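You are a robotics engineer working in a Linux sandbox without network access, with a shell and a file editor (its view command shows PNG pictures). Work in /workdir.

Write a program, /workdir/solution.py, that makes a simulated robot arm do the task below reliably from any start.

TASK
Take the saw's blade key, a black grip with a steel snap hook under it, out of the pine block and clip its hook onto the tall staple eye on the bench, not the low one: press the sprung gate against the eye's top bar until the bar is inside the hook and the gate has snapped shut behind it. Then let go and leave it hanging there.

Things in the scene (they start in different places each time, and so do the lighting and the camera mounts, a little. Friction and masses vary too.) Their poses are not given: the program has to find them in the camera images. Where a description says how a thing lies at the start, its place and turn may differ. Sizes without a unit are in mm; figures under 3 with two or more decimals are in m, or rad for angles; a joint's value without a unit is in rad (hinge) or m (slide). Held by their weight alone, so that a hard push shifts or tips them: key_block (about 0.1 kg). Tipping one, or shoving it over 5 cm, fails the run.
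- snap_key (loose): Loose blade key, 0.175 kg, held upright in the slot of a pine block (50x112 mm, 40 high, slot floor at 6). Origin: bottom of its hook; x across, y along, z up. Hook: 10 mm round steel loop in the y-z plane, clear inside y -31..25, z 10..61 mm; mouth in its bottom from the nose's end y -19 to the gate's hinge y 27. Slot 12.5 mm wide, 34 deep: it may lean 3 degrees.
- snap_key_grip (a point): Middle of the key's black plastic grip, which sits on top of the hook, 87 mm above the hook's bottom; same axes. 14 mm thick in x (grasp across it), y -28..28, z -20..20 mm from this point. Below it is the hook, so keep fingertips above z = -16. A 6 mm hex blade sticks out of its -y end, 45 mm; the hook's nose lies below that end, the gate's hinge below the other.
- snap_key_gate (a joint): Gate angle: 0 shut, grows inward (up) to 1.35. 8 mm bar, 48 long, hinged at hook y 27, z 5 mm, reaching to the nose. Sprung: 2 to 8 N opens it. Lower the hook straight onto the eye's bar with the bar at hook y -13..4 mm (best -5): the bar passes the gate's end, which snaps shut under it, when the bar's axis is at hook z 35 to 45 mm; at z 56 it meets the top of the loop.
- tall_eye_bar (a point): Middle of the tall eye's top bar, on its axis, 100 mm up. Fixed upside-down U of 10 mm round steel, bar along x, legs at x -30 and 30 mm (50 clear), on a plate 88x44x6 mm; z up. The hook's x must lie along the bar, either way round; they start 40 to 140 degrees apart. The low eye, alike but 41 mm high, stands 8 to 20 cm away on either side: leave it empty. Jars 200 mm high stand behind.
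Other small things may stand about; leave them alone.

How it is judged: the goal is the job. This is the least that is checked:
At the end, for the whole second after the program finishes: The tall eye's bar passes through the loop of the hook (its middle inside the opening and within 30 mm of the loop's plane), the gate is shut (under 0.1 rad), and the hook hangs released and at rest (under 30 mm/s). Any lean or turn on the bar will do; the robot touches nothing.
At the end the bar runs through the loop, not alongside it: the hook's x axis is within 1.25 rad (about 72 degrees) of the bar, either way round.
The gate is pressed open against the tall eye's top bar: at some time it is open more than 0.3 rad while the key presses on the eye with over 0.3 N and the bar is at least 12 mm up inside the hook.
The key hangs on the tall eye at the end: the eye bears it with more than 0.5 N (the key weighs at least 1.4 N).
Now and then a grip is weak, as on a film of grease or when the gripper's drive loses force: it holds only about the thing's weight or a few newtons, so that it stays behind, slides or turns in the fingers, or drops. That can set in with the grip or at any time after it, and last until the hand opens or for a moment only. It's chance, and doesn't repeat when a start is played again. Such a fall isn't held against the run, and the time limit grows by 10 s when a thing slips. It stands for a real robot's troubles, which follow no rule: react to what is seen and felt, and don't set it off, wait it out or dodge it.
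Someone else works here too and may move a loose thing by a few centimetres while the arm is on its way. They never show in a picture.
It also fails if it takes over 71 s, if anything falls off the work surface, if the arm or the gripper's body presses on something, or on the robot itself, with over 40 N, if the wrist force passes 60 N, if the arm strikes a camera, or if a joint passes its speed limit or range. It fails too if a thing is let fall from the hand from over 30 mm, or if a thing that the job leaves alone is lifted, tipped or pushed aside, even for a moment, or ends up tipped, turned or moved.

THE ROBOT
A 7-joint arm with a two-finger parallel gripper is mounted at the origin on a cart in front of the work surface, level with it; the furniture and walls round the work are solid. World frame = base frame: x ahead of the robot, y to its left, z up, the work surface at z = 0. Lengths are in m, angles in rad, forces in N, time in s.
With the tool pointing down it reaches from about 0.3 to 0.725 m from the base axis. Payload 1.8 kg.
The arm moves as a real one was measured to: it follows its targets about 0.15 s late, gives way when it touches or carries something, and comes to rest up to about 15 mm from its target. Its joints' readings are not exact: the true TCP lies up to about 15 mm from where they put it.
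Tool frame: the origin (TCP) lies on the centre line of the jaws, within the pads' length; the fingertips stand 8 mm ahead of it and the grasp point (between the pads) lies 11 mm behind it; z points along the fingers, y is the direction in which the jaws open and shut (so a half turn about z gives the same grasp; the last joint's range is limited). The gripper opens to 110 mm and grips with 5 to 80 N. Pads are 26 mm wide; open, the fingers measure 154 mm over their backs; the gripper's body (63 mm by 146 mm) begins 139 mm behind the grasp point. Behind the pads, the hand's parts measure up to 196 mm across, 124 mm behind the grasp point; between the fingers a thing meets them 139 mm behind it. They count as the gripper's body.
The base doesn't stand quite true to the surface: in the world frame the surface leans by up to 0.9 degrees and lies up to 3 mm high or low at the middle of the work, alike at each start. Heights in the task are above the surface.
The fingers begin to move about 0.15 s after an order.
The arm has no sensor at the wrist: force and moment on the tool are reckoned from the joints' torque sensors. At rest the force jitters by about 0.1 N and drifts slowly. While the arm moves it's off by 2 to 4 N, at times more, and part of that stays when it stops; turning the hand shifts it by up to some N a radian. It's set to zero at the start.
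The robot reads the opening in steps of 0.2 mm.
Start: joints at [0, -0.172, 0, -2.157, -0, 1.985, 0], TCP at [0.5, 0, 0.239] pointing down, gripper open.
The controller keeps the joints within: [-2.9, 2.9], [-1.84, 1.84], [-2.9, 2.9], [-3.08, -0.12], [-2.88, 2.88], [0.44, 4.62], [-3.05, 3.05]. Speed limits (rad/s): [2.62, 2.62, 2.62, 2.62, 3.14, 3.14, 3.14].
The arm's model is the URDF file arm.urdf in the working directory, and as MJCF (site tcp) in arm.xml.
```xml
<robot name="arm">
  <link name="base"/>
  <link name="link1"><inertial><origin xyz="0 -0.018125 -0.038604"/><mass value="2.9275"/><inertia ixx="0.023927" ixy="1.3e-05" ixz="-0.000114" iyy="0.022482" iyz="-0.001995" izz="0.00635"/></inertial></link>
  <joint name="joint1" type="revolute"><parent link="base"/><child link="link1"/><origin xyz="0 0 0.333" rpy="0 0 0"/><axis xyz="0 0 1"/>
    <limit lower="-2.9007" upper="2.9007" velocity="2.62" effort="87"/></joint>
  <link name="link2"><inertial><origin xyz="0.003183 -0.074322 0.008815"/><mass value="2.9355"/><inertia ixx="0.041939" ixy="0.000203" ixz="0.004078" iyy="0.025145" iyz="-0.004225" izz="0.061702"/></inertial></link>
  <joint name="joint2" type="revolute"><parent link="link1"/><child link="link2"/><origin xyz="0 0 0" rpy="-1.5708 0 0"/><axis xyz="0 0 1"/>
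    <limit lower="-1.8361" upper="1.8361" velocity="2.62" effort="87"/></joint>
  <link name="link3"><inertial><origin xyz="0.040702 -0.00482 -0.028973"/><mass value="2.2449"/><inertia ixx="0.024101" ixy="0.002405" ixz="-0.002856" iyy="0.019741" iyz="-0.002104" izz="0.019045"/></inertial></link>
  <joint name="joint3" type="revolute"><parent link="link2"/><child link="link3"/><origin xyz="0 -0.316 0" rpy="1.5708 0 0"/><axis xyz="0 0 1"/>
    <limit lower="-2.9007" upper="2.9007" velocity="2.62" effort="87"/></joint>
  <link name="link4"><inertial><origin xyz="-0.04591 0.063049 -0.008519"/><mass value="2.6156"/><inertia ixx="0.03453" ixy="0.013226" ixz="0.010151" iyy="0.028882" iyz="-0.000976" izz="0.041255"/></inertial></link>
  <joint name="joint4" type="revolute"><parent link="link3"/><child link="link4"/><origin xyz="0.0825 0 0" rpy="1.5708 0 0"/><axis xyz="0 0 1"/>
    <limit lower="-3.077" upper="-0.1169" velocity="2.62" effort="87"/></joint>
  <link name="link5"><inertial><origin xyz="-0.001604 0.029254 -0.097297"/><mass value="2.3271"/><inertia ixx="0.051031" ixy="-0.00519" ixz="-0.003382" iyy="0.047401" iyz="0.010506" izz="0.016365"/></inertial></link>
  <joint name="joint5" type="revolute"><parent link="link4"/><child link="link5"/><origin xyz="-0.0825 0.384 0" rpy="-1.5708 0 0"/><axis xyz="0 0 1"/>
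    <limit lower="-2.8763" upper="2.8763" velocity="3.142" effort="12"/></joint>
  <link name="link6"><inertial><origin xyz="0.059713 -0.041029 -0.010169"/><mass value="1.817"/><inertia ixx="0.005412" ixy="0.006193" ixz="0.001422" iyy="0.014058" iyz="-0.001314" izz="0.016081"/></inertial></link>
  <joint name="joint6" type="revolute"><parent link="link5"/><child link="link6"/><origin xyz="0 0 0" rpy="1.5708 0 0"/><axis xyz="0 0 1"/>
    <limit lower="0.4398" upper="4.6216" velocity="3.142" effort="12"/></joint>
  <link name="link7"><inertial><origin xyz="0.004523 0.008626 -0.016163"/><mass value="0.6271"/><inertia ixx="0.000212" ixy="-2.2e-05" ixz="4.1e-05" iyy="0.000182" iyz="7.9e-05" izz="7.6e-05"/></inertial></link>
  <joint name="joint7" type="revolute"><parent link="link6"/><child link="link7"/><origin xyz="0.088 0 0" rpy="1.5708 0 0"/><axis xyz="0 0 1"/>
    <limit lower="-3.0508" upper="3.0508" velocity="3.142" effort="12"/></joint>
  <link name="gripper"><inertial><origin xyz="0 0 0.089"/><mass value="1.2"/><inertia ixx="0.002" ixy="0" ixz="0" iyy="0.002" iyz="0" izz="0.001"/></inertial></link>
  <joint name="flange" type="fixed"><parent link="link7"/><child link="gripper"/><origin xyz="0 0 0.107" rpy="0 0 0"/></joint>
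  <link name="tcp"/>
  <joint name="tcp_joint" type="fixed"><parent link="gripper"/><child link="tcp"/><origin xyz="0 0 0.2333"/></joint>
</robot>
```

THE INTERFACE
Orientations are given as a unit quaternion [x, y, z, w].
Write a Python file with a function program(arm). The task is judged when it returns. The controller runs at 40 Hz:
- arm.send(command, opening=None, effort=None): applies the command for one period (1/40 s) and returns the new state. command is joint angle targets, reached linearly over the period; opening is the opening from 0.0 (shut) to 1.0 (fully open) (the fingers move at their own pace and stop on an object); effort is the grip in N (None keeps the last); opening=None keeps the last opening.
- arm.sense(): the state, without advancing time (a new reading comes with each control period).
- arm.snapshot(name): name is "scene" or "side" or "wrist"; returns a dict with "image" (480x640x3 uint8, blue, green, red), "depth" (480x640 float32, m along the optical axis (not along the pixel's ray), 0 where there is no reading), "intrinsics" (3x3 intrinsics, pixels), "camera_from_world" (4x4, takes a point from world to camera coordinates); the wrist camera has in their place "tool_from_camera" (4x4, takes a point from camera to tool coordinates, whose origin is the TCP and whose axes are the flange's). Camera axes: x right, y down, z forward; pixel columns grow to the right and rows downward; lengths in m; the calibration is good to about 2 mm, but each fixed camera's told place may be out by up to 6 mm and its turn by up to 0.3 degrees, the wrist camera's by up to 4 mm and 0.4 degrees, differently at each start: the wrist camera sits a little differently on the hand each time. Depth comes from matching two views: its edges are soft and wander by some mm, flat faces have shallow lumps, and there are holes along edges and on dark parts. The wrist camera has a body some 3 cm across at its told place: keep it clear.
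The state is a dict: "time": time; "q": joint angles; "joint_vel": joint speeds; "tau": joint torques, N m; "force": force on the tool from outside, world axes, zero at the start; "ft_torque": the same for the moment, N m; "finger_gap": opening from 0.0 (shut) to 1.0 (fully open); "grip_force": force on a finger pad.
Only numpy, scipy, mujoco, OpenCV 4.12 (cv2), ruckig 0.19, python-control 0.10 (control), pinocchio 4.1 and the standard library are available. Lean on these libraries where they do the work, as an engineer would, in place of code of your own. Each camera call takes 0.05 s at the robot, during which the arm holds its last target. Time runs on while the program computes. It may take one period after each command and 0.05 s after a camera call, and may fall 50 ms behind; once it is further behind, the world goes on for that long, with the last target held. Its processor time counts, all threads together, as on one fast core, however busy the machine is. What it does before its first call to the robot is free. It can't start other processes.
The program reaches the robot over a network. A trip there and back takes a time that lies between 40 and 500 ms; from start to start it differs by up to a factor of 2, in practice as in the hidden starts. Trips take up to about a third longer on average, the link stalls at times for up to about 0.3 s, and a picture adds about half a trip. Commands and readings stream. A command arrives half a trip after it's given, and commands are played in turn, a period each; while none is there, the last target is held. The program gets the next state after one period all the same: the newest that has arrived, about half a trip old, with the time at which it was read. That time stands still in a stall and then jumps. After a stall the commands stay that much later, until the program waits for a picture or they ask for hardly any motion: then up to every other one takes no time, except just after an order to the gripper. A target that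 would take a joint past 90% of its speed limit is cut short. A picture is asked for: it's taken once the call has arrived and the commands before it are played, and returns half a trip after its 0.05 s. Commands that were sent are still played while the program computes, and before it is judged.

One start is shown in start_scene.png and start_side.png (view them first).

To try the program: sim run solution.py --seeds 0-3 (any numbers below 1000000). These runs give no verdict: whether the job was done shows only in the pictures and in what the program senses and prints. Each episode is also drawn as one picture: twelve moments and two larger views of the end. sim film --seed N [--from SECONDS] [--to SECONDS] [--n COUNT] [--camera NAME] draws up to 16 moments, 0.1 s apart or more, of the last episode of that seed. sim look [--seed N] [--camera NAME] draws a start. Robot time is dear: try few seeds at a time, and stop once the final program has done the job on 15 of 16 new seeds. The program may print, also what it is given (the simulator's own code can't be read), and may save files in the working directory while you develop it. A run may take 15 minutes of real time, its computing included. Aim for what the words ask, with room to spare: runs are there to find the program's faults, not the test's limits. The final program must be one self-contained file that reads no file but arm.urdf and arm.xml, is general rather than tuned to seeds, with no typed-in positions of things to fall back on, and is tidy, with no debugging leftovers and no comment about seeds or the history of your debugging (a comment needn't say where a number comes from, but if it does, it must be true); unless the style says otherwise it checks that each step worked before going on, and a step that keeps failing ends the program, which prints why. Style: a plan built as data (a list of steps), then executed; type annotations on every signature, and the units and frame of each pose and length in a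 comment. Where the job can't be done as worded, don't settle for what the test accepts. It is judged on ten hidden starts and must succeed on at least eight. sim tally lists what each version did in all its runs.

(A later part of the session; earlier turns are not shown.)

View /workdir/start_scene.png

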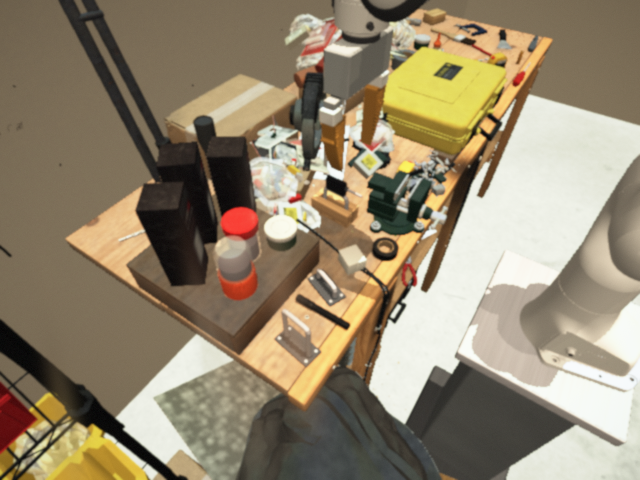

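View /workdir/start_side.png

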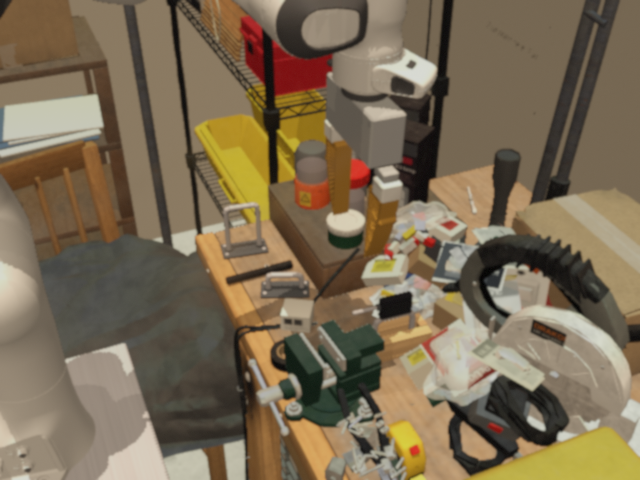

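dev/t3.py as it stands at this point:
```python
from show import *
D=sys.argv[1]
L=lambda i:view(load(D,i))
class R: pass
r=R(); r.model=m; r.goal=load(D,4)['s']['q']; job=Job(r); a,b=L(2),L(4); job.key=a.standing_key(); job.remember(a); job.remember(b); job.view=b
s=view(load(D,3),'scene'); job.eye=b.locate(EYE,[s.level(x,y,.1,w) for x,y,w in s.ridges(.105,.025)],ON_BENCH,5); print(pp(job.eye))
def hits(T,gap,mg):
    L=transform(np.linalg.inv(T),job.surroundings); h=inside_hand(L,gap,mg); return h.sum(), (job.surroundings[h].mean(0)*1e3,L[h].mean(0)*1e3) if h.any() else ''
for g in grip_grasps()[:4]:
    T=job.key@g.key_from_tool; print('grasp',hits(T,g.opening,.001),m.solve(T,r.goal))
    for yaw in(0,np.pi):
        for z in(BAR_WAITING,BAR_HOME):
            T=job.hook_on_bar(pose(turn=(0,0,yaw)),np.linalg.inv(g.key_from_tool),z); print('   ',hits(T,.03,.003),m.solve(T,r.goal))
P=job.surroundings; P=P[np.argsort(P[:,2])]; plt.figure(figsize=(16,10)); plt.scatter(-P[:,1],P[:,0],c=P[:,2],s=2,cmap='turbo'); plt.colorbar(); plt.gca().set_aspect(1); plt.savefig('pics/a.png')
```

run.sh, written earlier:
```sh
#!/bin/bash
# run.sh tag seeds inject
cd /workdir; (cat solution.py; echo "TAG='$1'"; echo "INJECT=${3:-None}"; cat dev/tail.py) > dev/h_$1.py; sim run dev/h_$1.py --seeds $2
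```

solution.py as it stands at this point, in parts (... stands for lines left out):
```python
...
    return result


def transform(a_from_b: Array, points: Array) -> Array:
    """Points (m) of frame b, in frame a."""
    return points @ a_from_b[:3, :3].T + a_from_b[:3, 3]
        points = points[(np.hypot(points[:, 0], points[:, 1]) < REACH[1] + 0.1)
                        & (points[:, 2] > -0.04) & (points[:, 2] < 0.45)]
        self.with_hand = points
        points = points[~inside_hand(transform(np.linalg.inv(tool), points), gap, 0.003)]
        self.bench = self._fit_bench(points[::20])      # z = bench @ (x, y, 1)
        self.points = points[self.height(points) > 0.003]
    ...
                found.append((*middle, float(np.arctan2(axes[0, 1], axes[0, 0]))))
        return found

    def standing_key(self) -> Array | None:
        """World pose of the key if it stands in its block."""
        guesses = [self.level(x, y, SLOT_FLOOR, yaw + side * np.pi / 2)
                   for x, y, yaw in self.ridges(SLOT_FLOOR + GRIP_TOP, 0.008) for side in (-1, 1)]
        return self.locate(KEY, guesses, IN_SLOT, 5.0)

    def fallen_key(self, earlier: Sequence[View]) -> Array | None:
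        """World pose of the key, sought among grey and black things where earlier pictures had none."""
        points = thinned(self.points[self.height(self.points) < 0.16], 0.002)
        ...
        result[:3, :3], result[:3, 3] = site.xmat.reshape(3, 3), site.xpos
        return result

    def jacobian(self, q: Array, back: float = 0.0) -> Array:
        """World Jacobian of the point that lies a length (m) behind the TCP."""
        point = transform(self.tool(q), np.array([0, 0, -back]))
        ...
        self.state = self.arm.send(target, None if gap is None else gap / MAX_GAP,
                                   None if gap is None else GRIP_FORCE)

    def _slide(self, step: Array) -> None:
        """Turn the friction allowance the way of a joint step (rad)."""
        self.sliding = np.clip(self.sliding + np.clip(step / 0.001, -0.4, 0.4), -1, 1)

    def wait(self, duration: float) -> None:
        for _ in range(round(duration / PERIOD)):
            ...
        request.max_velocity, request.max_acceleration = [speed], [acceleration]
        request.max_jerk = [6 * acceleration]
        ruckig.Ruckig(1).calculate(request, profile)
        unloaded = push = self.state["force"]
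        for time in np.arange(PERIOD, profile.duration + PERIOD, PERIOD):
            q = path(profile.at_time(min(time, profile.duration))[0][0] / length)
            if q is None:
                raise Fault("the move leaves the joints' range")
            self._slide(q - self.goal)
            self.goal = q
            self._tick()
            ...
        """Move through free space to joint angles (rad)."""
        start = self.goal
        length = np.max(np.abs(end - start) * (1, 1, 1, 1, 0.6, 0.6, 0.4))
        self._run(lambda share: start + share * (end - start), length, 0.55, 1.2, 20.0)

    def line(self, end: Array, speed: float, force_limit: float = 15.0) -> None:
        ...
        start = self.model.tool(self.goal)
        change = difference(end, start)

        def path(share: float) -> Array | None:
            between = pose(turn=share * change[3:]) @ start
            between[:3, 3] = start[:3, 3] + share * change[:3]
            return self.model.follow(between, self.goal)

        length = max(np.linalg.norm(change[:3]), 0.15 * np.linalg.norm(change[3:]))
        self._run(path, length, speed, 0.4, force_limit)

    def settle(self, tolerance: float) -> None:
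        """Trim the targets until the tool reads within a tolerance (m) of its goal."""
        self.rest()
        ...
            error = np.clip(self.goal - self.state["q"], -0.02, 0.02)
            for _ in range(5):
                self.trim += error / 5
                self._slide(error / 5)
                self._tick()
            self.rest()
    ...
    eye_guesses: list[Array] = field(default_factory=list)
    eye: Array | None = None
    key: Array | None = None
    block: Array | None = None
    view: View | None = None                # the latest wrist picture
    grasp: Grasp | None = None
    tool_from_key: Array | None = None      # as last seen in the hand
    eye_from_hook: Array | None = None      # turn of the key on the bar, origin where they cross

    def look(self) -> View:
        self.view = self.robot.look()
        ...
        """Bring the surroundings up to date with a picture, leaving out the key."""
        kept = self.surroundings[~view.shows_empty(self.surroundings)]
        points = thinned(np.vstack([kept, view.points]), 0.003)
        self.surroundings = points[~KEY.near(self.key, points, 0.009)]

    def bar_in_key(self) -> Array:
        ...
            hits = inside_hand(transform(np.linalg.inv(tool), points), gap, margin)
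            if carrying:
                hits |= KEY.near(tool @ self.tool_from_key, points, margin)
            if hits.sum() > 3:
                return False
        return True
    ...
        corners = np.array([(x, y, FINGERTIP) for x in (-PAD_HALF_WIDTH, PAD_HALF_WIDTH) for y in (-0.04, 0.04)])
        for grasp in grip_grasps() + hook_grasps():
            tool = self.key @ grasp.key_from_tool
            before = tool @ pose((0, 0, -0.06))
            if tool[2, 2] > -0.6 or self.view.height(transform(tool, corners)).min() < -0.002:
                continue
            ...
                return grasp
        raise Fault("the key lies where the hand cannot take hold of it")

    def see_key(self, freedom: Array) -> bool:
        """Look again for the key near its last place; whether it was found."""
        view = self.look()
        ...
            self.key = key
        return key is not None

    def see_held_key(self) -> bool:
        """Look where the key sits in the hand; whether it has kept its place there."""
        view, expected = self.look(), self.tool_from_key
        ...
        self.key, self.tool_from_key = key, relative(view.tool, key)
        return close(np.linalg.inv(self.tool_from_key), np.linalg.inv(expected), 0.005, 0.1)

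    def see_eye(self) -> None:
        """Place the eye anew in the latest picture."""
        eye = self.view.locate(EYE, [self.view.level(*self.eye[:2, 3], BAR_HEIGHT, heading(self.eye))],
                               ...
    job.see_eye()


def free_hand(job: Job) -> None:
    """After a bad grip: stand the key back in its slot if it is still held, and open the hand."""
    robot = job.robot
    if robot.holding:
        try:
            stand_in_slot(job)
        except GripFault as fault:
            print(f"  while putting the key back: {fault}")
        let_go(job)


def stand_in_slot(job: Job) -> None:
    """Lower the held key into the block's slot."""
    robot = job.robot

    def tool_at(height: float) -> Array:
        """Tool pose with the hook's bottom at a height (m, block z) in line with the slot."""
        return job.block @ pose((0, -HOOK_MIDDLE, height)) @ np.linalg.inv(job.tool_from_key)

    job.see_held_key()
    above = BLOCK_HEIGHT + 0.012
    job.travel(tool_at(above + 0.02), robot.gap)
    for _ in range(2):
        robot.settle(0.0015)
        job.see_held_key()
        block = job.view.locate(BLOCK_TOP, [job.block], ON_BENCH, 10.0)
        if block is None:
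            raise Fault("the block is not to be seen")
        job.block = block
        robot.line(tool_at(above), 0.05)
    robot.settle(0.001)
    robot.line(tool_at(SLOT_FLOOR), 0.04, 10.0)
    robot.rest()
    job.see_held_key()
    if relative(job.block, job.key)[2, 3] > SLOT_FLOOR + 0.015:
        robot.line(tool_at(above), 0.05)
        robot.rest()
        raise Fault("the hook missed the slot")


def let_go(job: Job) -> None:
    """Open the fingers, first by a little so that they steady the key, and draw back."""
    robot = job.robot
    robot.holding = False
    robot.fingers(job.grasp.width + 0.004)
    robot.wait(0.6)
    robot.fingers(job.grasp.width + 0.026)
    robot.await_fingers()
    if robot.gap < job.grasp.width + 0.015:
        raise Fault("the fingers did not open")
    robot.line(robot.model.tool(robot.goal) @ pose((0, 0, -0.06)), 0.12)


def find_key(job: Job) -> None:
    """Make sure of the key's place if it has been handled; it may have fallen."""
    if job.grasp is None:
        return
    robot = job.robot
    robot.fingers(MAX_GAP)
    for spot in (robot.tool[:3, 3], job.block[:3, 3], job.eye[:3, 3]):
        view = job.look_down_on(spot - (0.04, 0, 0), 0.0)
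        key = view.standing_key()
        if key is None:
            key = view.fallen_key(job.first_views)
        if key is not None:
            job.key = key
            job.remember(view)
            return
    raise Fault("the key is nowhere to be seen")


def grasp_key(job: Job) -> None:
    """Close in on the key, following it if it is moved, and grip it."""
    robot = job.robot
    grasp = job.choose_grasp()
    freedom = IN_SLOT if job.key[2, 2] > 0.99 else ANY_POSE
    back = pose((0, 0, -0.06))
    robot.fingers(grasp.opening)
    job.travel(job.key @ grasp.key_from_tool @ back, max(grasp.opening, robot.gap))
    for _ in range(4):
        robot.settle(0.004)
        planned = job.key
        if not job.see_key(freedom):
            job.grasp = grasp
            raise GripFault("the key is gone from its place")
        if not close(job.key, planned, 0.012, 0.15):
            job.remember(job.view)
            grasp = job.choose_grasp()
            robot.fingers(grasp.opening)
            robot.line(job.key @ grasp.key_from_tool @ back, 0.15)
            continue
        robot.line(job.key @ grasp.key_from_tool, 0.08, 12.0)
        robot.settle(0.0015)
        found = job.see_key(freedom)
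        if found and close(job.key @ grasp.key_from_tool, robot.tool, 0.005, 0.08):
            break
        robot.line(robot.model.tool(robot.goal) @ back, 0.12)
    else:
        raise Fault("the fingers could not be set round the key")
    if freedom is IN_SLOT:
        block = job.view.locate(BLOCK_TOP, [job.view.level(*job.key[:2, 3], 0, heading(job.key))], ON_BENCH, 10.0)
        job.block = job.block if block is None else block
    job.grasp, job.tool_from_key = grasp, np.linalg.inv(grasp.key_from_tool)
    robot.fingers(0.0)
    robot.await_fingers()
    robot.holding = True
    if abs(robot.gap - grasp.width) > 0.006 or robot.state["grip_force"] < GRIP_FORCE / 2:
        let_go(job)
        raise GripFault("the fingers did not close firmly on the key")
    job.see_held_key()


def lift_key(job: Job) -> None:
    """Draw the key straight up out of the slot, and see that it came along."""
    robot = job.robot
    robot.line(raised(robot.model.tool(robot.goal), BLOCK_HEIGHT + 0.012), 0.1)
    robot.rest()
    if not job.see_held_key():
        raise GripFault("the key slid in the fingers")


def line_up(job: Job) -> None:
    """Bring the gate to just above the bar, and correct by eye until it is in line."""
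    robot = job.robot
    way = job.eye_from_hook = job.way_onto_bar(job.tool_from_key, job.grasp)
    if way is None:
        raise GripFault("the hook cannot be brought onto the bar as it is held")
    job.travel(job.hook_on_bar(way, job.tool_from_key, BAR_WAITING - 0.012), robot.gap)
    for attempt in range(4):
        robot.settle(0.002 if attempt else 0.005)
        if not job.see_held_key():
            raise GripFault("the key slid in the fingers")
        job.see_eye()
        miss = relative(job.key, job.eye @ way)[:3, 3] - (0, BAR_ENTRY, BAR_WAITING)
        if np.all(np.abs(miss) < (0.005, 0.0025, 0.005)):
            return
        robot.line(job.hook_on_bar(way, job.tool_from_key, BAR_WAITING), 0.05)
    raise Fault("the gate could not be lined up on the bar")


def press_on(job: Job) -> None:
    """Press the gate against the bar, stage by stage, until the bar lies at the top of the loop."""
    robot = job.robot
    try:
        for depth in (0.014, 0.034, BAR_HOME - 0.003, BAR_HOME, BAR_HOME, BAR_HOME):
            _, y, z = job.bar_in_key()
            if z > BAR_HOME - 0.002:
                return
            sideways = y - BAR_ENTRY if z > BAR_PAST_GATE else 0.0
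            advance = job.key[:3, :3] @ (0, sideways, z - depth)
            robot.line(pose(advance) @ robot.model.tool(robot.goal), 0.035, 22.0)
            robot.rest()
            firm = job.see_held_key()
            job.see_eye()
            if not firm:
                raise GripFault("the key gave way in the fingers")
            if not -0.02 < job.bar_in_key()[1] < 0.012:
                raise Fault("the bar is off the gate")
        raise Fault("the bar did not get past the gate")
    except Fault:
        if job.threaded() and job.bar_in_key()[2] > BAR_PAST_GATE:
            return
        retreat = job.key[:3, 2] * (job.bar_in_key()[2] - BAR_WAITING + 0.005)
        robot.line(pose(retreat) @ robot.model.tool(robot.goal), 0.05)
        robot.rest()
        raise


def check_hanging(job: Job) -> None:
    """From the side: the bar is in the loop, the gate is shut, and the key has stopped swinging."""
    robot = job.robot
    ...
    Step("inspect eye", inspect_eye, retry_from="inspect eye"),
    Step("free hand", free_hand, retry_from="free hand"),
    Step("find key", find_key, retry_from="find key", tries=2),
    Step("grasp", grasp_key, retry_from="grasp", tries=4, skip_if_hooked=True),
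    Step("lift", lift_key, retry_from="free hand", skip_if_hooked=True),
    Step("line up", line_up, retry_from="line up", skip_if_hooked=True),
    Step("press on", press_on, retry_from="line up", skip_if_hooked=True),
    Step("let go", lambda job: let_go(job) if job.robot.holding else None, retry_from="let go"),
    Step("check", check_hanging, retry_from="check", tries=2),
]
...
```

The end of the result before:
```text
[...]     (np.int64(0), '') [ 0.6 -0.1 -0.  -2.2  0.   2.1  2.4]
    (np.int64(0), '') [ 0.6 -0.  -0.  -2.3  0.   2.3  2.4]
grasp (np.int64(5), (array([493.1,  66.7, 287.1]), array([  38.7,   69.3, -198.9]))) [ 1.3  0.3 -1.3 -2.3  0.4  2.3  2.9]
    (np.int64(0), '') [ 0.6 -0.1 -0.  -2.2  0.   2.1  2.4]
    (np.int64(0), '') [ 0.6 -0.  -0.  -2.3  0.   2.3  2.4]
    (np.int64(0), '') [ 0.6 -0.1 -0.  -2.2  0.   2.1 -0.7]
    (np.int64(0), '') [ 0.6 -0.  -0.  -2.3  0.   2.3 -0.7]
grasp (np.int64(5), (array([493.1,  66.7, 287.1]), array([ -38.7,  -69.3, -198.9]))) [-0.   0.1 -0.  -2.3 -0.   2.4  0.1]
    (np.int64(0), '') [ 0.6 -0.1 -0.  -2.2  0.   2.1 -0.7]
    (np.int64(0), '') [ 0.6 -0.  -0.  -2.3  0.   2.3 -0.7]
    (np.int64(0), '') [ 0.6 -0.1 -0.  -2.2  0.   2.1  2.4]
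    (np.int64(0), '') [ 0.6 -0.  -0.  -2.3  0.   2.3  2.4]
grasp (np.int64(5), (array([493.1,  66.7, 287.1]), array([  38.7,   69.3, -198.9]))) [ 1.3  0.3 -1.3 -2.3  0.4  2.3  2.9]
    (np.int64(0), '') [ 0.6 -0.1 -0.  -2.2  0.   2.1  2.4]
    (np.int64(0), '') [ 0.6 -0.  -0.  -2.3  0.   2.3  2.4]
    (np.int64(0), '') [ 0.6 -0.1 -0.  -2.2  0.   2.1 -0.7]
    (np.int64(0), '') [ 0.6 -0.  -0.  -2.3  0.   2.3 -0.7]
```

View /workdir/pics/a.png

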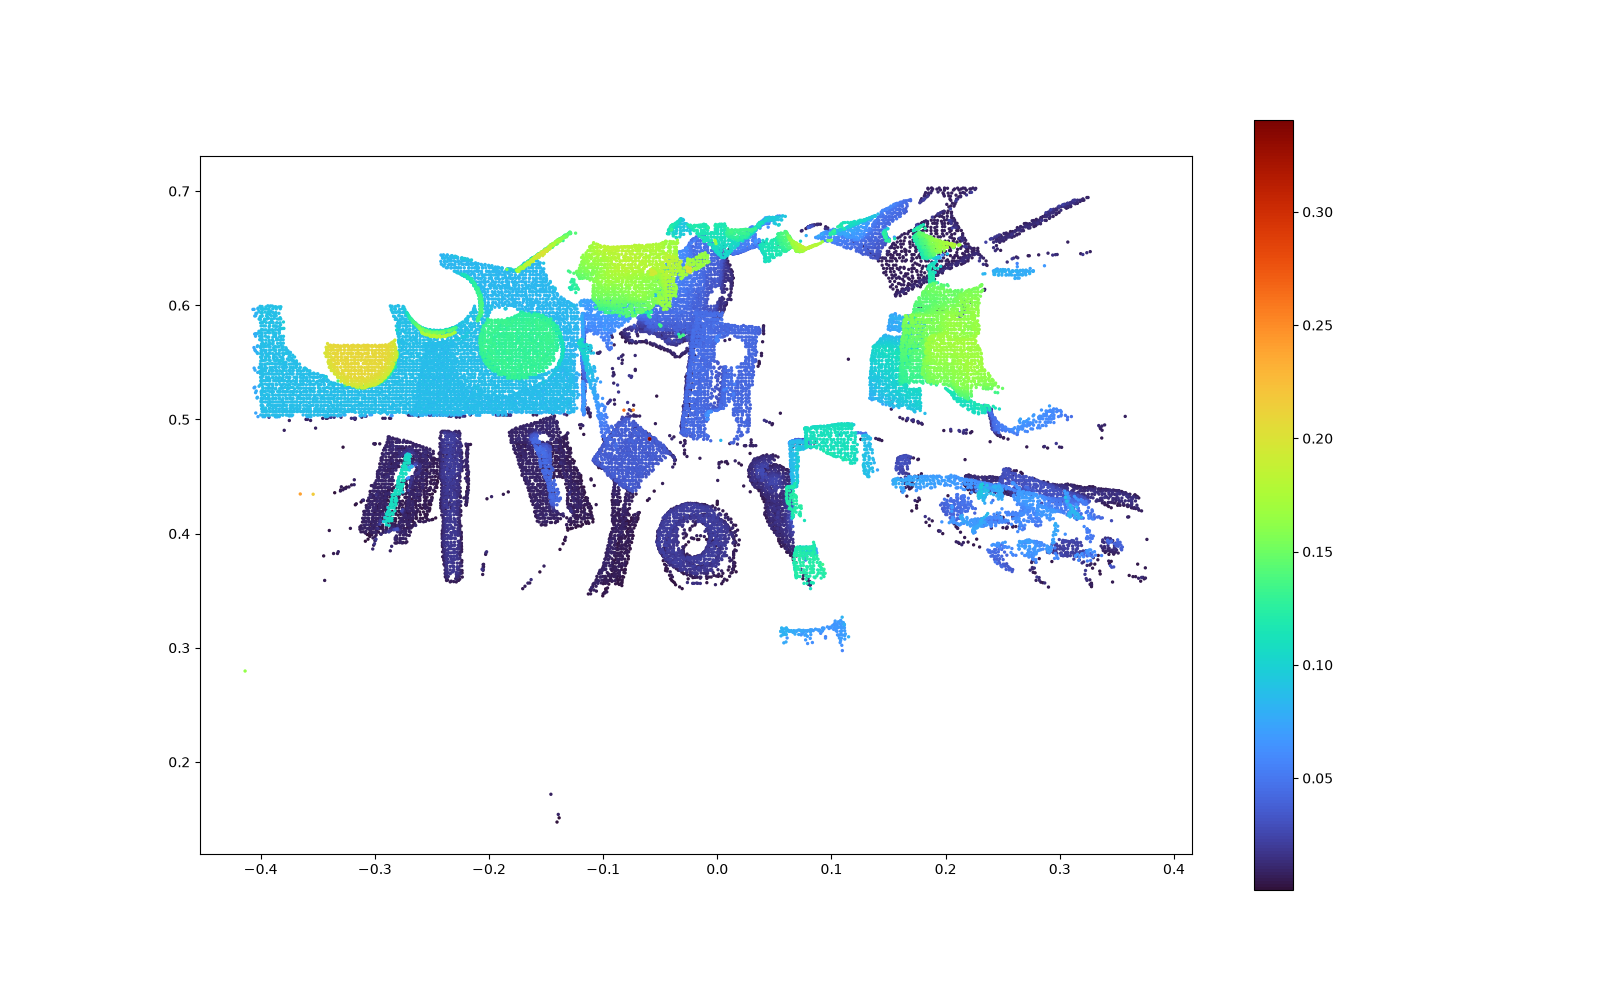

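```bash
cd /workdir; python - <<'E'
s=open('solution.py').read()
def rep(a,b,n=1):
    global s
    assert s.count(a)>=1,a
    s=s.replace(a,b)
def between(a,b,new):
    global s
    i=s.index(a); j=s.index(b,i); s=s[:i]+new+s[j:]
rep("inside_hand(transform(np.linalg.inv(tool), points), gap, 0.003)]","inside_hand(transform(np.linalg.inv(tool), points), gap + 0.012, 0.008)]")
between("    def standing_key","    def fallen_key",'''    def standing_key(self, hints: Sequence[Array] = ()) -> Array | None:
        """World pose of the key if it stands in its block; hints are world poses to try as well."""
        guesses = [self.level(x, y, SLOT_FLOOR, yaw + side * np.pi / 2)
                   for x, y, yaw in self.ridges(SLOT_FLOOR + GRIP_TOP, 0.008) for side in (-1, 1)]
        return self.locate(KEY, [*guesses, *hints], IN_SLOT, 4.5)

    def on_bench(self, shape: Shape, last: Array, height: float) -> Array | None:
        """World pose of a body that stands near its last one, its origin at a height (m)."""
        return self.locate(shape, [self.level(*last[:2, 3], height, heading(last))], ON_BENCH, 6.0)

''')
rep('''    def jacobian(self''','''    def skeleton(self, q: Array) -> Array:
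        """World points (m) along the middle of the links, from the base to the TCP."""
        tcp = self.tool(q)[:3, 3]
        return np.vstack([np.linspace(a, b, 8) for a, b in itertools.pairwise([*self.data.xpos, tcp])])

    def jacobian(self''')
rep('''    def _slide(self, step: Array) -> None:
        """Turn the friction allowance the way of a joint step (rad)."""
        self.sliding = np.clip(self.sliding + np.clip(step / 0.001, -0.4, 0.4), -1, 1)
''','''    def _slide(self, step: Array, share: float) -> None:
        """Turn the friction allowance, up to a share of it, the way of a joint step (rad)."""
        bound = np.maximum(share, self.sliding * np.sign(step))
        turned = self.sliding + np.clip(step / 0.001, -0.4, 0.4)
        self.sliding = np.where(turned * np.sign(step) > bound, bound * np.sign(step), turned)
''')
rep("self._slide(q - self.goal)","self._slide(q - self.goal, share)")
rep("        unloaded = push =","        share = 1.0 if profile.duration > 0.45 else 0.6\n        unloaded = push =")
rep("self._slide(error / 5)","self._slide(error / 5, 0.5)")
rep("lambda share: start + share * (end - start)","lambda done: start + done * (end - start)")
rep("def path(share: float)","def path(done: float)"); rep("pose(turn=share * change[3:])","pose(turn=done * change[3:])"); rep("+ share * change[:3]","+ done * change[:3]")
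rep('''    def settle(self''','''    def correct(self, end: Array, speed: float, force_limit: float = 15.0) -> None:
        """Shift the goal by what the tool as read lacks of a world pose, and come to rest."""
        self.line(end @ relative(self.tool, self.model.tool(self.goal)), speed, force_limit)
        self.rest()

    def settle(self''')
rep('''        self.surroundings = points[~KEY.near(self.key, points, 0.009)]''','''        points = points[cKDTree(points).query_ball_point(points, 0.008, return_length=True) > 5]
        self.surroundings = points[~KEY.near(self.key, points, 0.009)]''')
rep("if hits.sum() > 3:","if hits.sum() > 5:")
between("    def see_key(","    def see_held_key",'''    def standing(self) -> bool:
        return bool(self.key[2, 2] > 0.99 and self.view.height(self.key[:3, 3]) < SLOT_FLOOR + 0.008)

    def see_key(self) -> bool:
        """Look again for the key at or near its last place; whether it was found."""
        view = self.look()
        key = view.standing_key([self.key]) if self.standing() else view.locate(KEY, [self.key], ANY_POSE, 5.0)
        if key is not None:
            self.key = key
        return key is not None

''')
between("    def see_eye","def free_hand",'''    def placed(self, shape: Shape, last: Array, height: float, name: str) -> Array:
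        """World pose of the eye or block in the latest picture; the last one if the hand hides it."""
        found = self.view.on_bench(shape, last, height)
        if found is None and self.view.evidence(shape, last)[1] > 3.0:
            raise Fault(f"the {name} is not where it was")
        return last if found is None else found

    def see_eye(self) -> None:
        self.eye = self.placed(EYE, self.eye, BAR_HEIGHT, "tall eye")


def survey(job: Job) -> None:
    """Find the key with the wrist camera; tall things and likely places of the eye with a fixed one."""
    robot = job.robot
    robot.calibrate()
    wrist, scene = job.look(), robot.look("scene")
    job.key = wrist.standing_key()
    if job.key is None:
        raise Fault("the key is not to be seen")
    tall = scene.points[scene.height(scene.points) > 0.22]
    job.surroundings = tall[cKDTree(robot.model.skeleton(robot.state["q"])).query(tall)[0] > 0.16]
    job.remember(wrist)
    job.first_views = [wrist]
    places = [EYE.fit(scene.points, scene.level(x, y, BAR_HEIGHT, yaw), ON_BENCH)
              for x, y, yaw in scene.ridges(BAR_HEIGHT + ROD, 0.025)]
    job.eye_guesses = sorted(places, key=lambda place: np.subtract(*scene.evidence(EYE, place)))
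    if not places or np.subtract(*scene.evidence(EYE, job.eye_guesses[-1])) < 5.0:
        raise Fault("nothing in the scene looks like the tall eye")


def inspect_eye(job: Job) -> None:
    """Confirm the likeliest place of the tall eye from close above."""
    if not job.eye_guesses:
        raise Fault("no place is left to look for the tall eye")
    guess = job.eye_guesses.pop()
    view = job.look_down_on(guess[:3, 3], 0.0)
    job.remember(view)
    job.first_views.append(view)
    guesses = [view.level(x, y, BAR_HEIGHT, yaw) for x, y, yaw in view.ridges(BAR_HEIGHT + ROD, 0.012)]
    job.eye = view.locate(EYE, [view.level(*guess[:2, 3], BAR_HEIGHT, heading(guess)), *guesses], ON_BENCH, 14.0)
    if job.eye is None:
        raise Fault("the tall eye is not where it seemed to be")


''')
between("def free_hand","def check_hanging",'''def free_hand(job: Job) -> None:
    """After a bad grip: stand the key back in its slot if it is still held, and open the hand."""
    if not job.robot.holding:
        return
    try:
        stand_in_slot(job)
    except GripFault as fault:
        print(f"  nothing to put back: {fault}")
    let_go(job)


def stand_in_slot(job: Job) -> None:
    """Lower the held key into the block's slot."""
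    robot = job.robot
    above = BLOCK_HEIGHT + 0.008    # m, block z of the hook's bottom

    def tool_at(height: float) -> Array:
        """Tool pose with the hook's bottom at a height (m, block z) in line with the slot."""
        return job.block @ pose((0, -HOOK_MIDDLE, height)) @ np.linalg.inv(job.tool_from_key)

    def hook() -> Array:
        """The middle of the hook's bottom (m, block frame)."""
        return transform(relative(job.block, job.key), np.array([0, HOOK_MIDDLE, 0]))

    job.see_held_key()
    if np.linalg.norm(hook()[:2]) > 0.03:
        job.travel(tool_at(above + 0.012), robot.gap)
        robot.rest()
        job.see_held_key()
    for _ in range(4):
        job.block = job.placed(BLOCK_TOP, job.block, 0.0, "block")
        in_line = close(job.key, job.block @ pose((0, -HOOK_MIDDLE, hook()[2])), 0.004, 0.05)
        if hook()[2] < BLOCK_HEIGHT - 0.005 or (in_line and abs(hook()[0]) < 0.002):
            break
        robot.correct(tool_at(above), 0.05)
        job.see_held_key()
    robot.correct(tool_at(SLOT_FLOOR), 0.05, 10.0)
    job.see_held_key()
    if hook()[2] > SLOT_FLOOR + 0.015:
        robot.correct(tool_at(above), 0.05)
        raise Fault("the hook missed the slot")


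def let_go(job: Job) -> None:
    """Open the fingers, first by a little so that they steady the key, and draw back."""
    robot = job.robot
    if not robot.holding:
        return
    if robot.gap > 0.005:
        robot.fingers(job.grasp.width + 0.004)
        robot.wait(0.6)
    robot.fingers(job.grasp.width + 0.026)
    robot.await_fingers()
    if robot.gap < job.grasp.width + 0.015:
        raise Fault("the fingers did not open")
    robot.holding = False
    robot.line(robot.model.tool(robot.goal) @ BACK_OFF, 0.12)


def find_key(job: Job) -> None:
    """Make sure of the key's place once it has been handled or moved; it may have fallen."""
    if not job.key_in_doubt:
        return
    robot = job.robot
    robot.fingers(MAX_GAP if robot.tool[2, 3] > 0.21 else robot.gap)
    robot.rest()
    view = job.look()
    spots = [robot.tool[:3, 3], job.block[:3, 3], job.eye[:3, 3]]
    while (key := view.standing_key()) is None and (key := view.fallen_key(job.first_views)) is None:
        if not spots:
            raise Fault("the key is nowhere to be seen")
        view = job.look_down_on(spots.pop(0) - (0.03, 0, 0), 0.0)
    job.key, job.key_in_doubt = key, False
    job.remember(view)


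def grasp_key(job: Job) -> None:
    """Close in on the key, following it if it is moved, and grip it."""
    robot = job.robot
    job.key_in_doubt = True
    grasp = job.choose_grasp()
    robot.fingers(grasp.opening)
    job.travel(job.key @ grasp.key_from_tool @ BACK_OFF, max(grasp.opening, robot.gap))
    for _ in range(4):
        robot.rest()
        planned = job.key
        if not job.see_key():
            raise Fault("the key is gone from its place")
        if not close(job.key, planned, 0.012, 0.15):
            job.remember(job.view)
            grasp = job.choose_grasp()
            robot.fingers(grasp.opening)
            job.travel(job.key @ grasp.key_from_tool @ BACK_OFF, max(grasp.opening, robot.gap))
            continue
        robot.line(job.key @ grasp.key_from_tool, 0.08, 12.0)
        robot.settle(0.002)
        if job.see_key() and close(job.key @ grasp.key_from_tool, robot.tool, 0.005, 0.08):
            break
        robot.line(robot.model.tool(robot.goal) @ BACK_OFF, 0.12)
    else:
        raise Fault("the fingers could not be set round the key")
    if job.standing():
        job.block = job.view.level(*transform(job.key, np.array([0, HOOK_MIDDLE, 0]))[:2], 0.0, heading(job.key))
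    job.grasp, job.tool_from_key = grasp, np.linalg.inv(grasp.key_from_tool)
    robot.fingers(0.0)
    robot.await_fingers()
    robot.holding = True
    firm = abs(robot.gap - grasp.width) < 0.006 and robot.state["grip_force"] > GRIP_FORCE / 2
    if firm:
        job.see_held_key()
    if not (firm and close(np.linalg.inv(job.tool_from_key), grasp.key_from_tool, 0.01, 0.2)):
        let_go(job)
        raise Fault("the fingers did not close firmly on the key")


def lift_key(job: Job) -> None:
    """Draw the key straight up, seeing that it comes along before it leaves the slot."""
    robot = job.robot
    for rise in (0.018, 0.032):     # m
        robot.line(raised(robot.model.tool(robot.goal), rise), 0.1)
        robot.rest()
        if not job.see_held_key():
            raise GripFault("the key slid in the fingers")


def line_up(job: Job) -> None:
    """Bring the gate to just above the bar, and correct by eye until it is in line."""
    robot = job.robot
    way = job.way_onto_bar(job.tool_from_key, job.grasp)
    if way is None:
        raise GripFault("the hook cannot be brought onto the bar as it is held")
    job.travel(job.hook_on_bar(way, job.tool_from_key, BAR_WAITING - 0.008), robot.gap)
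    robot.rest()
    for _ in range(5):
        if not job.see_held_key():
            raise GripFault("the key slid in the fingers")
        job.see_eye()
        miss = relative(job.key, job.eye @ way)[:3, 3] - (0, BAR_ENTRY, BAR_WAITING)
        if np.all(np.abs(miss) < (0.006, 0.0025, 0.007)):
            return
        robot.correct(job.hook_on_bar(way, job.tool_from_key, BAR_WAITING), 0.05)
    raise Fault("the gate could not be lined up on the bar")


def press_on(job: Job) -> None:
    """Press the gate against the bar, stage by stage, until the bar lies at the top of the loop."""
    robot = job.robot
    try:
        for depth in (0.012, 0.032, BAR_HOME - 0.003, BAR_HOME, BAR_HOME, BAR_HOME):   # m, key z
            robot.correct(pose(job.key[:3, 2] * (job.bar_in_key()[2] - depth)) @ robot.tool, 0.04, 22.0)
            firm = job.see_held_key()
            job.see_eye()
            _, y, z = job.bar_in_key()
            if not firm:
                raise GripFault("the key gave way in the fingers")
            if not -0.02 < y < 0.012:
                raise Fault("the bar is off the gate")
            if z > BAR_HOME - 0.003:
                return
        raise Fault("the bar did not get past the gate")
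    except Fault:
        if job.threaded() and job.bar_in_key()[2] > BAR_PAST_GATE:
            return
        robot.correct(raised(robot.tool, job.bar_in_key()[2] - BAR_WAITING + 0.005), 0.05)
        raise


''')
rep("    eye_from_hook: Array | None = None      # turn of the key on the bar, origin where they cross\n","")
rep("    block: Array | None = None\n","    key_in_doubt: bool = False\n    block: Array | None = None\n")
rep("lambda job: let_go(job) if job.robot.holding else None","let_go")
rep('Step("grasp", grasp_key, retry_from="grasp"','Step("grasp", grasp_key, retry_from="free hand"')
rep("before = tool @ pose((0, 0, -0.06))","before = tool @ BACK_OFF")
rep("def transform(","BACK_OFF = pose((0, 0, -0.06))      # tool frame, from a grasp to where the fingers are clear\n\n\ndef transform(")
rep("    job.first_views = [wrist]\n","    job.first_views = [wrist]\n    job.block = wrist.level(*job.key[:2, 3], 0.0, heading(job.key))\n")
open('solution.py','w').write(s)
E
sed -i 's/print(f"  \[/if len(A.log)>A.t0: print(f"  [/' dev/tail.py
python dev/t2.py | cut -c1-100 | tail -14; python dev/t3.py n1_1494 | grep grasp; time dev/run.sh n2 10,14,15,16
```

```text
import 2.178680419921875
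10 [530.  -73.2  50.6] [-102.    59.9  -37.1] 0.25423431396484375 (33.933562357338914, 1.08526903690
[-1.8 -3.3  4.7] [-0.4  0.1 -0.5] [-14.8  -2.4   6.1] [-1.8  9.2 -0.3]
[ 1.3 -4.1  4.8] [-1.2 -0.  -0.2] [11.3 -3.8  5.4] [ 0.2 -6.6 -0.1]
[-1.2 -2.   5.2] [-0.8  0.1 -0.4] [-11.4  -1.6   6. ] [-2.6  7.4 -0.5]
[-2.8 -4.   5.1] [-0.2  0.1 -0.9] [-15.4  -3.4   6.2] [-1.3  9.1 -0.6]
[-1.1  1.   4.5] [ 1.6  0.  -0.2] [-10.9   1.1   5.2] [-0.3  6.9 -0.1]
[-1.7  0.4  4.8] [ 1.   0.1 -0.2] [-13.1   0.4   5.8] [-0.2  8.  -0.2]
[ 0.7 -3.6  5. ] [ 2.3 -0.1 -0.4] [ 9.5 -3.4  5.6] [ 1.9 -5.7 -0.5]
[ 0.2 -3.1  4.7] [ 0.8 -0.1 -0.3] [ 9.2 -3.4  5.2] [ 0.9 -5.6 -0.5]
[ 0.4 -3.3  4.9] [ 1.2 -0.1 -0.4] [ 7.8 -3.5  5.3] [ 1.8 -4.8 -0.6]
[-0.  -2.8  5.1] [ 1.2 -0.1 -0.2] [ 8.3 -2.8  5.5] [ 1.2 -5.1 -0.3]
grasp (np.int64(294), (array([500.6, -52.7, 296. ]), array([ -18.3,   48.7, -207. ]))) [-0.   0.1 -0.  -2.3 -0.   2.4  0.1]
grasp (np.int64(294), (array([500.6, -52.7, 296. ]), array([  18.3,  -48.7, -207. ]))) [ 1.3  0.3 -1.3 -2.3  0.4  2.3  2.9]
grasp (np.int64(294), (array([500.6, -52.7, 296. ]), array([ -18.3,   48.7, -207. ]))) [-0.   0.1 -0.  -2.3 -0.   2.4  0.1]
grasp (np.int64(294), (array([500.6, -52.7, 296. ]), array([  18.3,  -48.7, -207. ]))) [ 1.3  0.3 -1.3 -2.3  0.4  2.3  2.9]
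seed 10: ran (51.49 s, 7.57 s of it while the program computed)
  peaks (forces smoothed over 0.04 s; joint_speed as a share of its limit): {'wrist_N': 4.18, 'joint_speed': 0.44}
  printed:
    /workdir/data/n2_1667
      [1.2 #3] survey: gap 110.0 F 0 bar  key [528.7 -10.3   6.8] [-96.6  -0.2   0.5] lag 0.24
      [4.3 #4] inspect eye: gap 110.0 F 0 bar  key [528.7 -10.3   6.8] [-96.6  -0.2   0.5] 
      [11.5 #8] grasp: gap 11.9 F 50 bar  held [-0.2 -4.  81.2] [  90.     0.7 -180. ] 
      [15.2 #10] lift: gap 11.9 F 50 bar  held [ 0.4 -4.1 81. ] [  90.     0.5 -179.9] 
      [19.9 #11] line up: gap 11.9 F 50 bar [  3.8  -7.1 -26.3] [ 0.8 -0.3 -0.3] held [ 0.7 -4.2 81.1] [  90.     0.7 -179.9] 
      [25.6 #14] press on: gap 11.9 F 50 bar [ 3.6 -4.4 56.6] [ 2.2 -0.2 -0.2] held [ 0.7 -4.1 81. ] [  90.     0.8 -179.9] 
      [28.0 #14] let go: gap 40.0 F 0 bar  key [433.9 283.3  46.2] [-19.2  -0.5   0.7] 
      [36.0 #27] check: gap 40.0 F 0 bar [ 13.  -60.  238.2] [  39.1   87.9 -140.2] key [648.3 153.  127.9] [-21.4  87.5 175. ] 
    36.0 s, check: the bar is not in the hook
      [46.8 #31] find key: gap 110.0 F 0 bar  key [433.9 283.9  47.1] [-18.9  -0.3   0.4] 
      [49.3 #32] check: gap 110.0 F 0 bar [ 3.3 -2.7 57.1] [ 1.8 -0.6  0.2] key [433.9 283.9  47.1] [-18.9  -0.3   0.4] 
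    49.3 s, check: the key is not to be seen on the eye
    Giving up: 'check' failed 2 times.
seed 14: ran (29.92 s, 1.8 s of it while the program computed)
  peaks (forces smoothed over 0.04 s; joint_speed as a share of its limit): {'wrist_N': 4.24, 'joint_speed': 0.44}
  printed:
    /workdir/data/n2_1666
      [1.1 #3] survey: gap 110.0 F 0 bar  key [533.1 -41.1   9.3] [-110.3    0.     0.2] lag 0.26
      [3.7 #4] inspect eye: gap 110.0 F 0 bar  key [533.1 -41.1   9.3] [-110.3    0.     0.2] 
      [9.8 #7] grasp: gap 11.9 F 50 bar  held [-0.3 -3.1 81.1] [  90.     0.9 -180. ] 
      [13.2 #9] lift: gap 11.9 F 50 bar  held [-0.1 -3.1 81.1] [  90.     0.6 -179.9] 
      [17.2 #11] line up: gap 11.9 F 50 bar [  0.6  -5.4 -19.8] [-1.798e+02 -2.000e-01  1.000e-01] held [ 0.3 -3.4 81.1] [  90.     0.5 -179.9] 
      [22.6 #14] press on: gap 11.9 F 50 bar [-0.2 -8.4 56.5] [-179.1   -0.3    0.2] held [ 0.3 -3.4 81.1] [  90.     0.6 -179.9] 
      [25.0 #14] let go: gap 40.0 F 0 bar  key [406.7 147.7  47.3] [-164.8    0.6    0.5] 
      [28.4 #19] check: gap 40.0 F 0 bar [-0.6 -8.1 56.6] [-178.1    0.5   -8.6] key [405.3 155.9  47.5] [-165.4    1.1   -8.3] 
    28.4 s: the key hangs on the tall eye.
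seed 15: ran (31.29 s, 2.6 s of it while the program computed)
  peaks (forces smoothed over 0.04 s; joint_speed as a share of its limit): {'wrist_N': 6.89, 'joint_speed': 0.31}
  printed:
    /workdir/data/n2_1670
      [1.1 #3] survey: gap 110.0 F 0 bar  key [509.6  17.5  10. ] [-72.8  -0.5  -0.2] lag 0.24
      [3.9 #4] inspect eye: gap 110.0 F 0 bar  key [509.6  17.5  10. ] [-72.8  -0.5  -0.2] 
      [10.5 #7] grasp: gap 11.9 F 50 bar  held [-0.1 -3.5 81.4] [  90.     0.9 -180. ] 
      [14.1 #9] lift: gap 11.9 F 50 bar  held [ 0.4 -3.2 81.2] [  90.     0.6 -179.9] 
      [18.6 #11] line up: gap 11.9 F 50 bar [  0.2  -3.6 -21.2] [-0.2 -0.   0.2] held [ 0.4 -3.3 81.2] [  90.     0.5 -179.9] 
      [23.9 #14] press on: gap 11.9 F 50 bar [-0.5 -1.3 56.2] [-0.1 -0.2  0.3] held [ 0.5 -3.6 81.1] [  90.     0.4 -179.9] 
      [26.2 #14] let go: gap 40.0 F 0 bar  key [439.  199.5  49.3] [-23.8  -0.6  -0.2] 
      [29.8 #19] check: gap 40.0 F 0 bar [ 0.2 -2.1 56.3] [ -0.3  -0.7 -10.3] key [444.6 209.6  51.8] [-23.9  -0.2  10.5] 
    29.8 s: the key hangs on the tall eye.
seed 16: ran (31.6 s, 2.67 s of it while the program computed)
  peaks (forces smoothed over 0.04 s; joint_speed as a share of its limit): {'wrist_N': 6.55, 'joint_speed': 0.23}
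  printed:
    /workdir/data/n2_1669
      [1.0 #3] survey: gap 110.0 F 0 bar  key [515.9 -24.4  10.5] [-79.4  -0.7   0.3] lag 0.23
      [3.9 #4] inspect eye: gap 110.0 F 0 bar  key [515.9 -24.4  10.5] [-79.4  -0.7   0.3] 
      [10.2 #7] grasp: gap 11.9 F 50 bar  held [-0.3 -4.  81.1] [  90.     0.9 -180. ] 
      [13.8 #9] lift: gap 11.9 F 50 bar  held [ 0.2 -4.1 81. ] [  90.     0.4 -179.9] 
      [19.0 #11] line up: gap 11.9 F 50 bar [ -0.   -3.7 -19.6] [-0.5 -0.4  0.2] held [ 0.2 -4.  81. ] [  90.     0.4 -179.9] 
      [24.1 #14] press on: gap 11.9 F 50 bar [-1.2 -1.6 56.6] [-0.2 -0.3  0.1] held [ 0.3 -4.1 81. ] [  90.     0.6 -179.8] 
      [26.4 #14] let go: gap 40.0 F 0 bar  key [441.9 270.9  49.9] [-6.9 -0.9  0. ] 
      [30.1 #20] check: gap 40.0 F 0 bar [-0.1 -2.5 56.6] [ 1.8 -0.5 -9.3] key [444.5 281.2  52.8] [-8.3 -0.4  9.6] 
    30.1 s: the key hangs on the tall eye.
seed 10 drawn, picture: /workdir/pics/film_16_10.png
seed 14 drawn, picture: /workdir/pics/film_16_14.png
seed 15 drawn, picture: /workdir/pics/film_16_15.png
seed 16 drawn, picture: /workdir/pics/film_16_16.png
4 run
Traceback (most recent call last):
ValueError: not enough values to unpack (expected 2, got 0)

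During handling of the above exception, another exception occurred:

Traceback (most recent call last):
  File "/workdir/dev/t2.py", line 16, in <module>
    k=w.locate(KEY,[w.tool@np.linalg.inv(g.key_from_tool)],FLAT_ON_PADS,1); print(pp(relative(k,w.tool)))
                                                                                     ~~~~~~~~^^^^^^^^^^
  File "/workdir/solution.py", line 94, in relative
    return np.linalg.solve(a, b)
           ~~~~~~~~~~~~~~~^^^^^^
numpy.linalg.LinAlgError: 0-dimensional array given. Array must be at least two-dimensional

real	1m42.433s
user	0m0.029s
sys	0m0.016s
```

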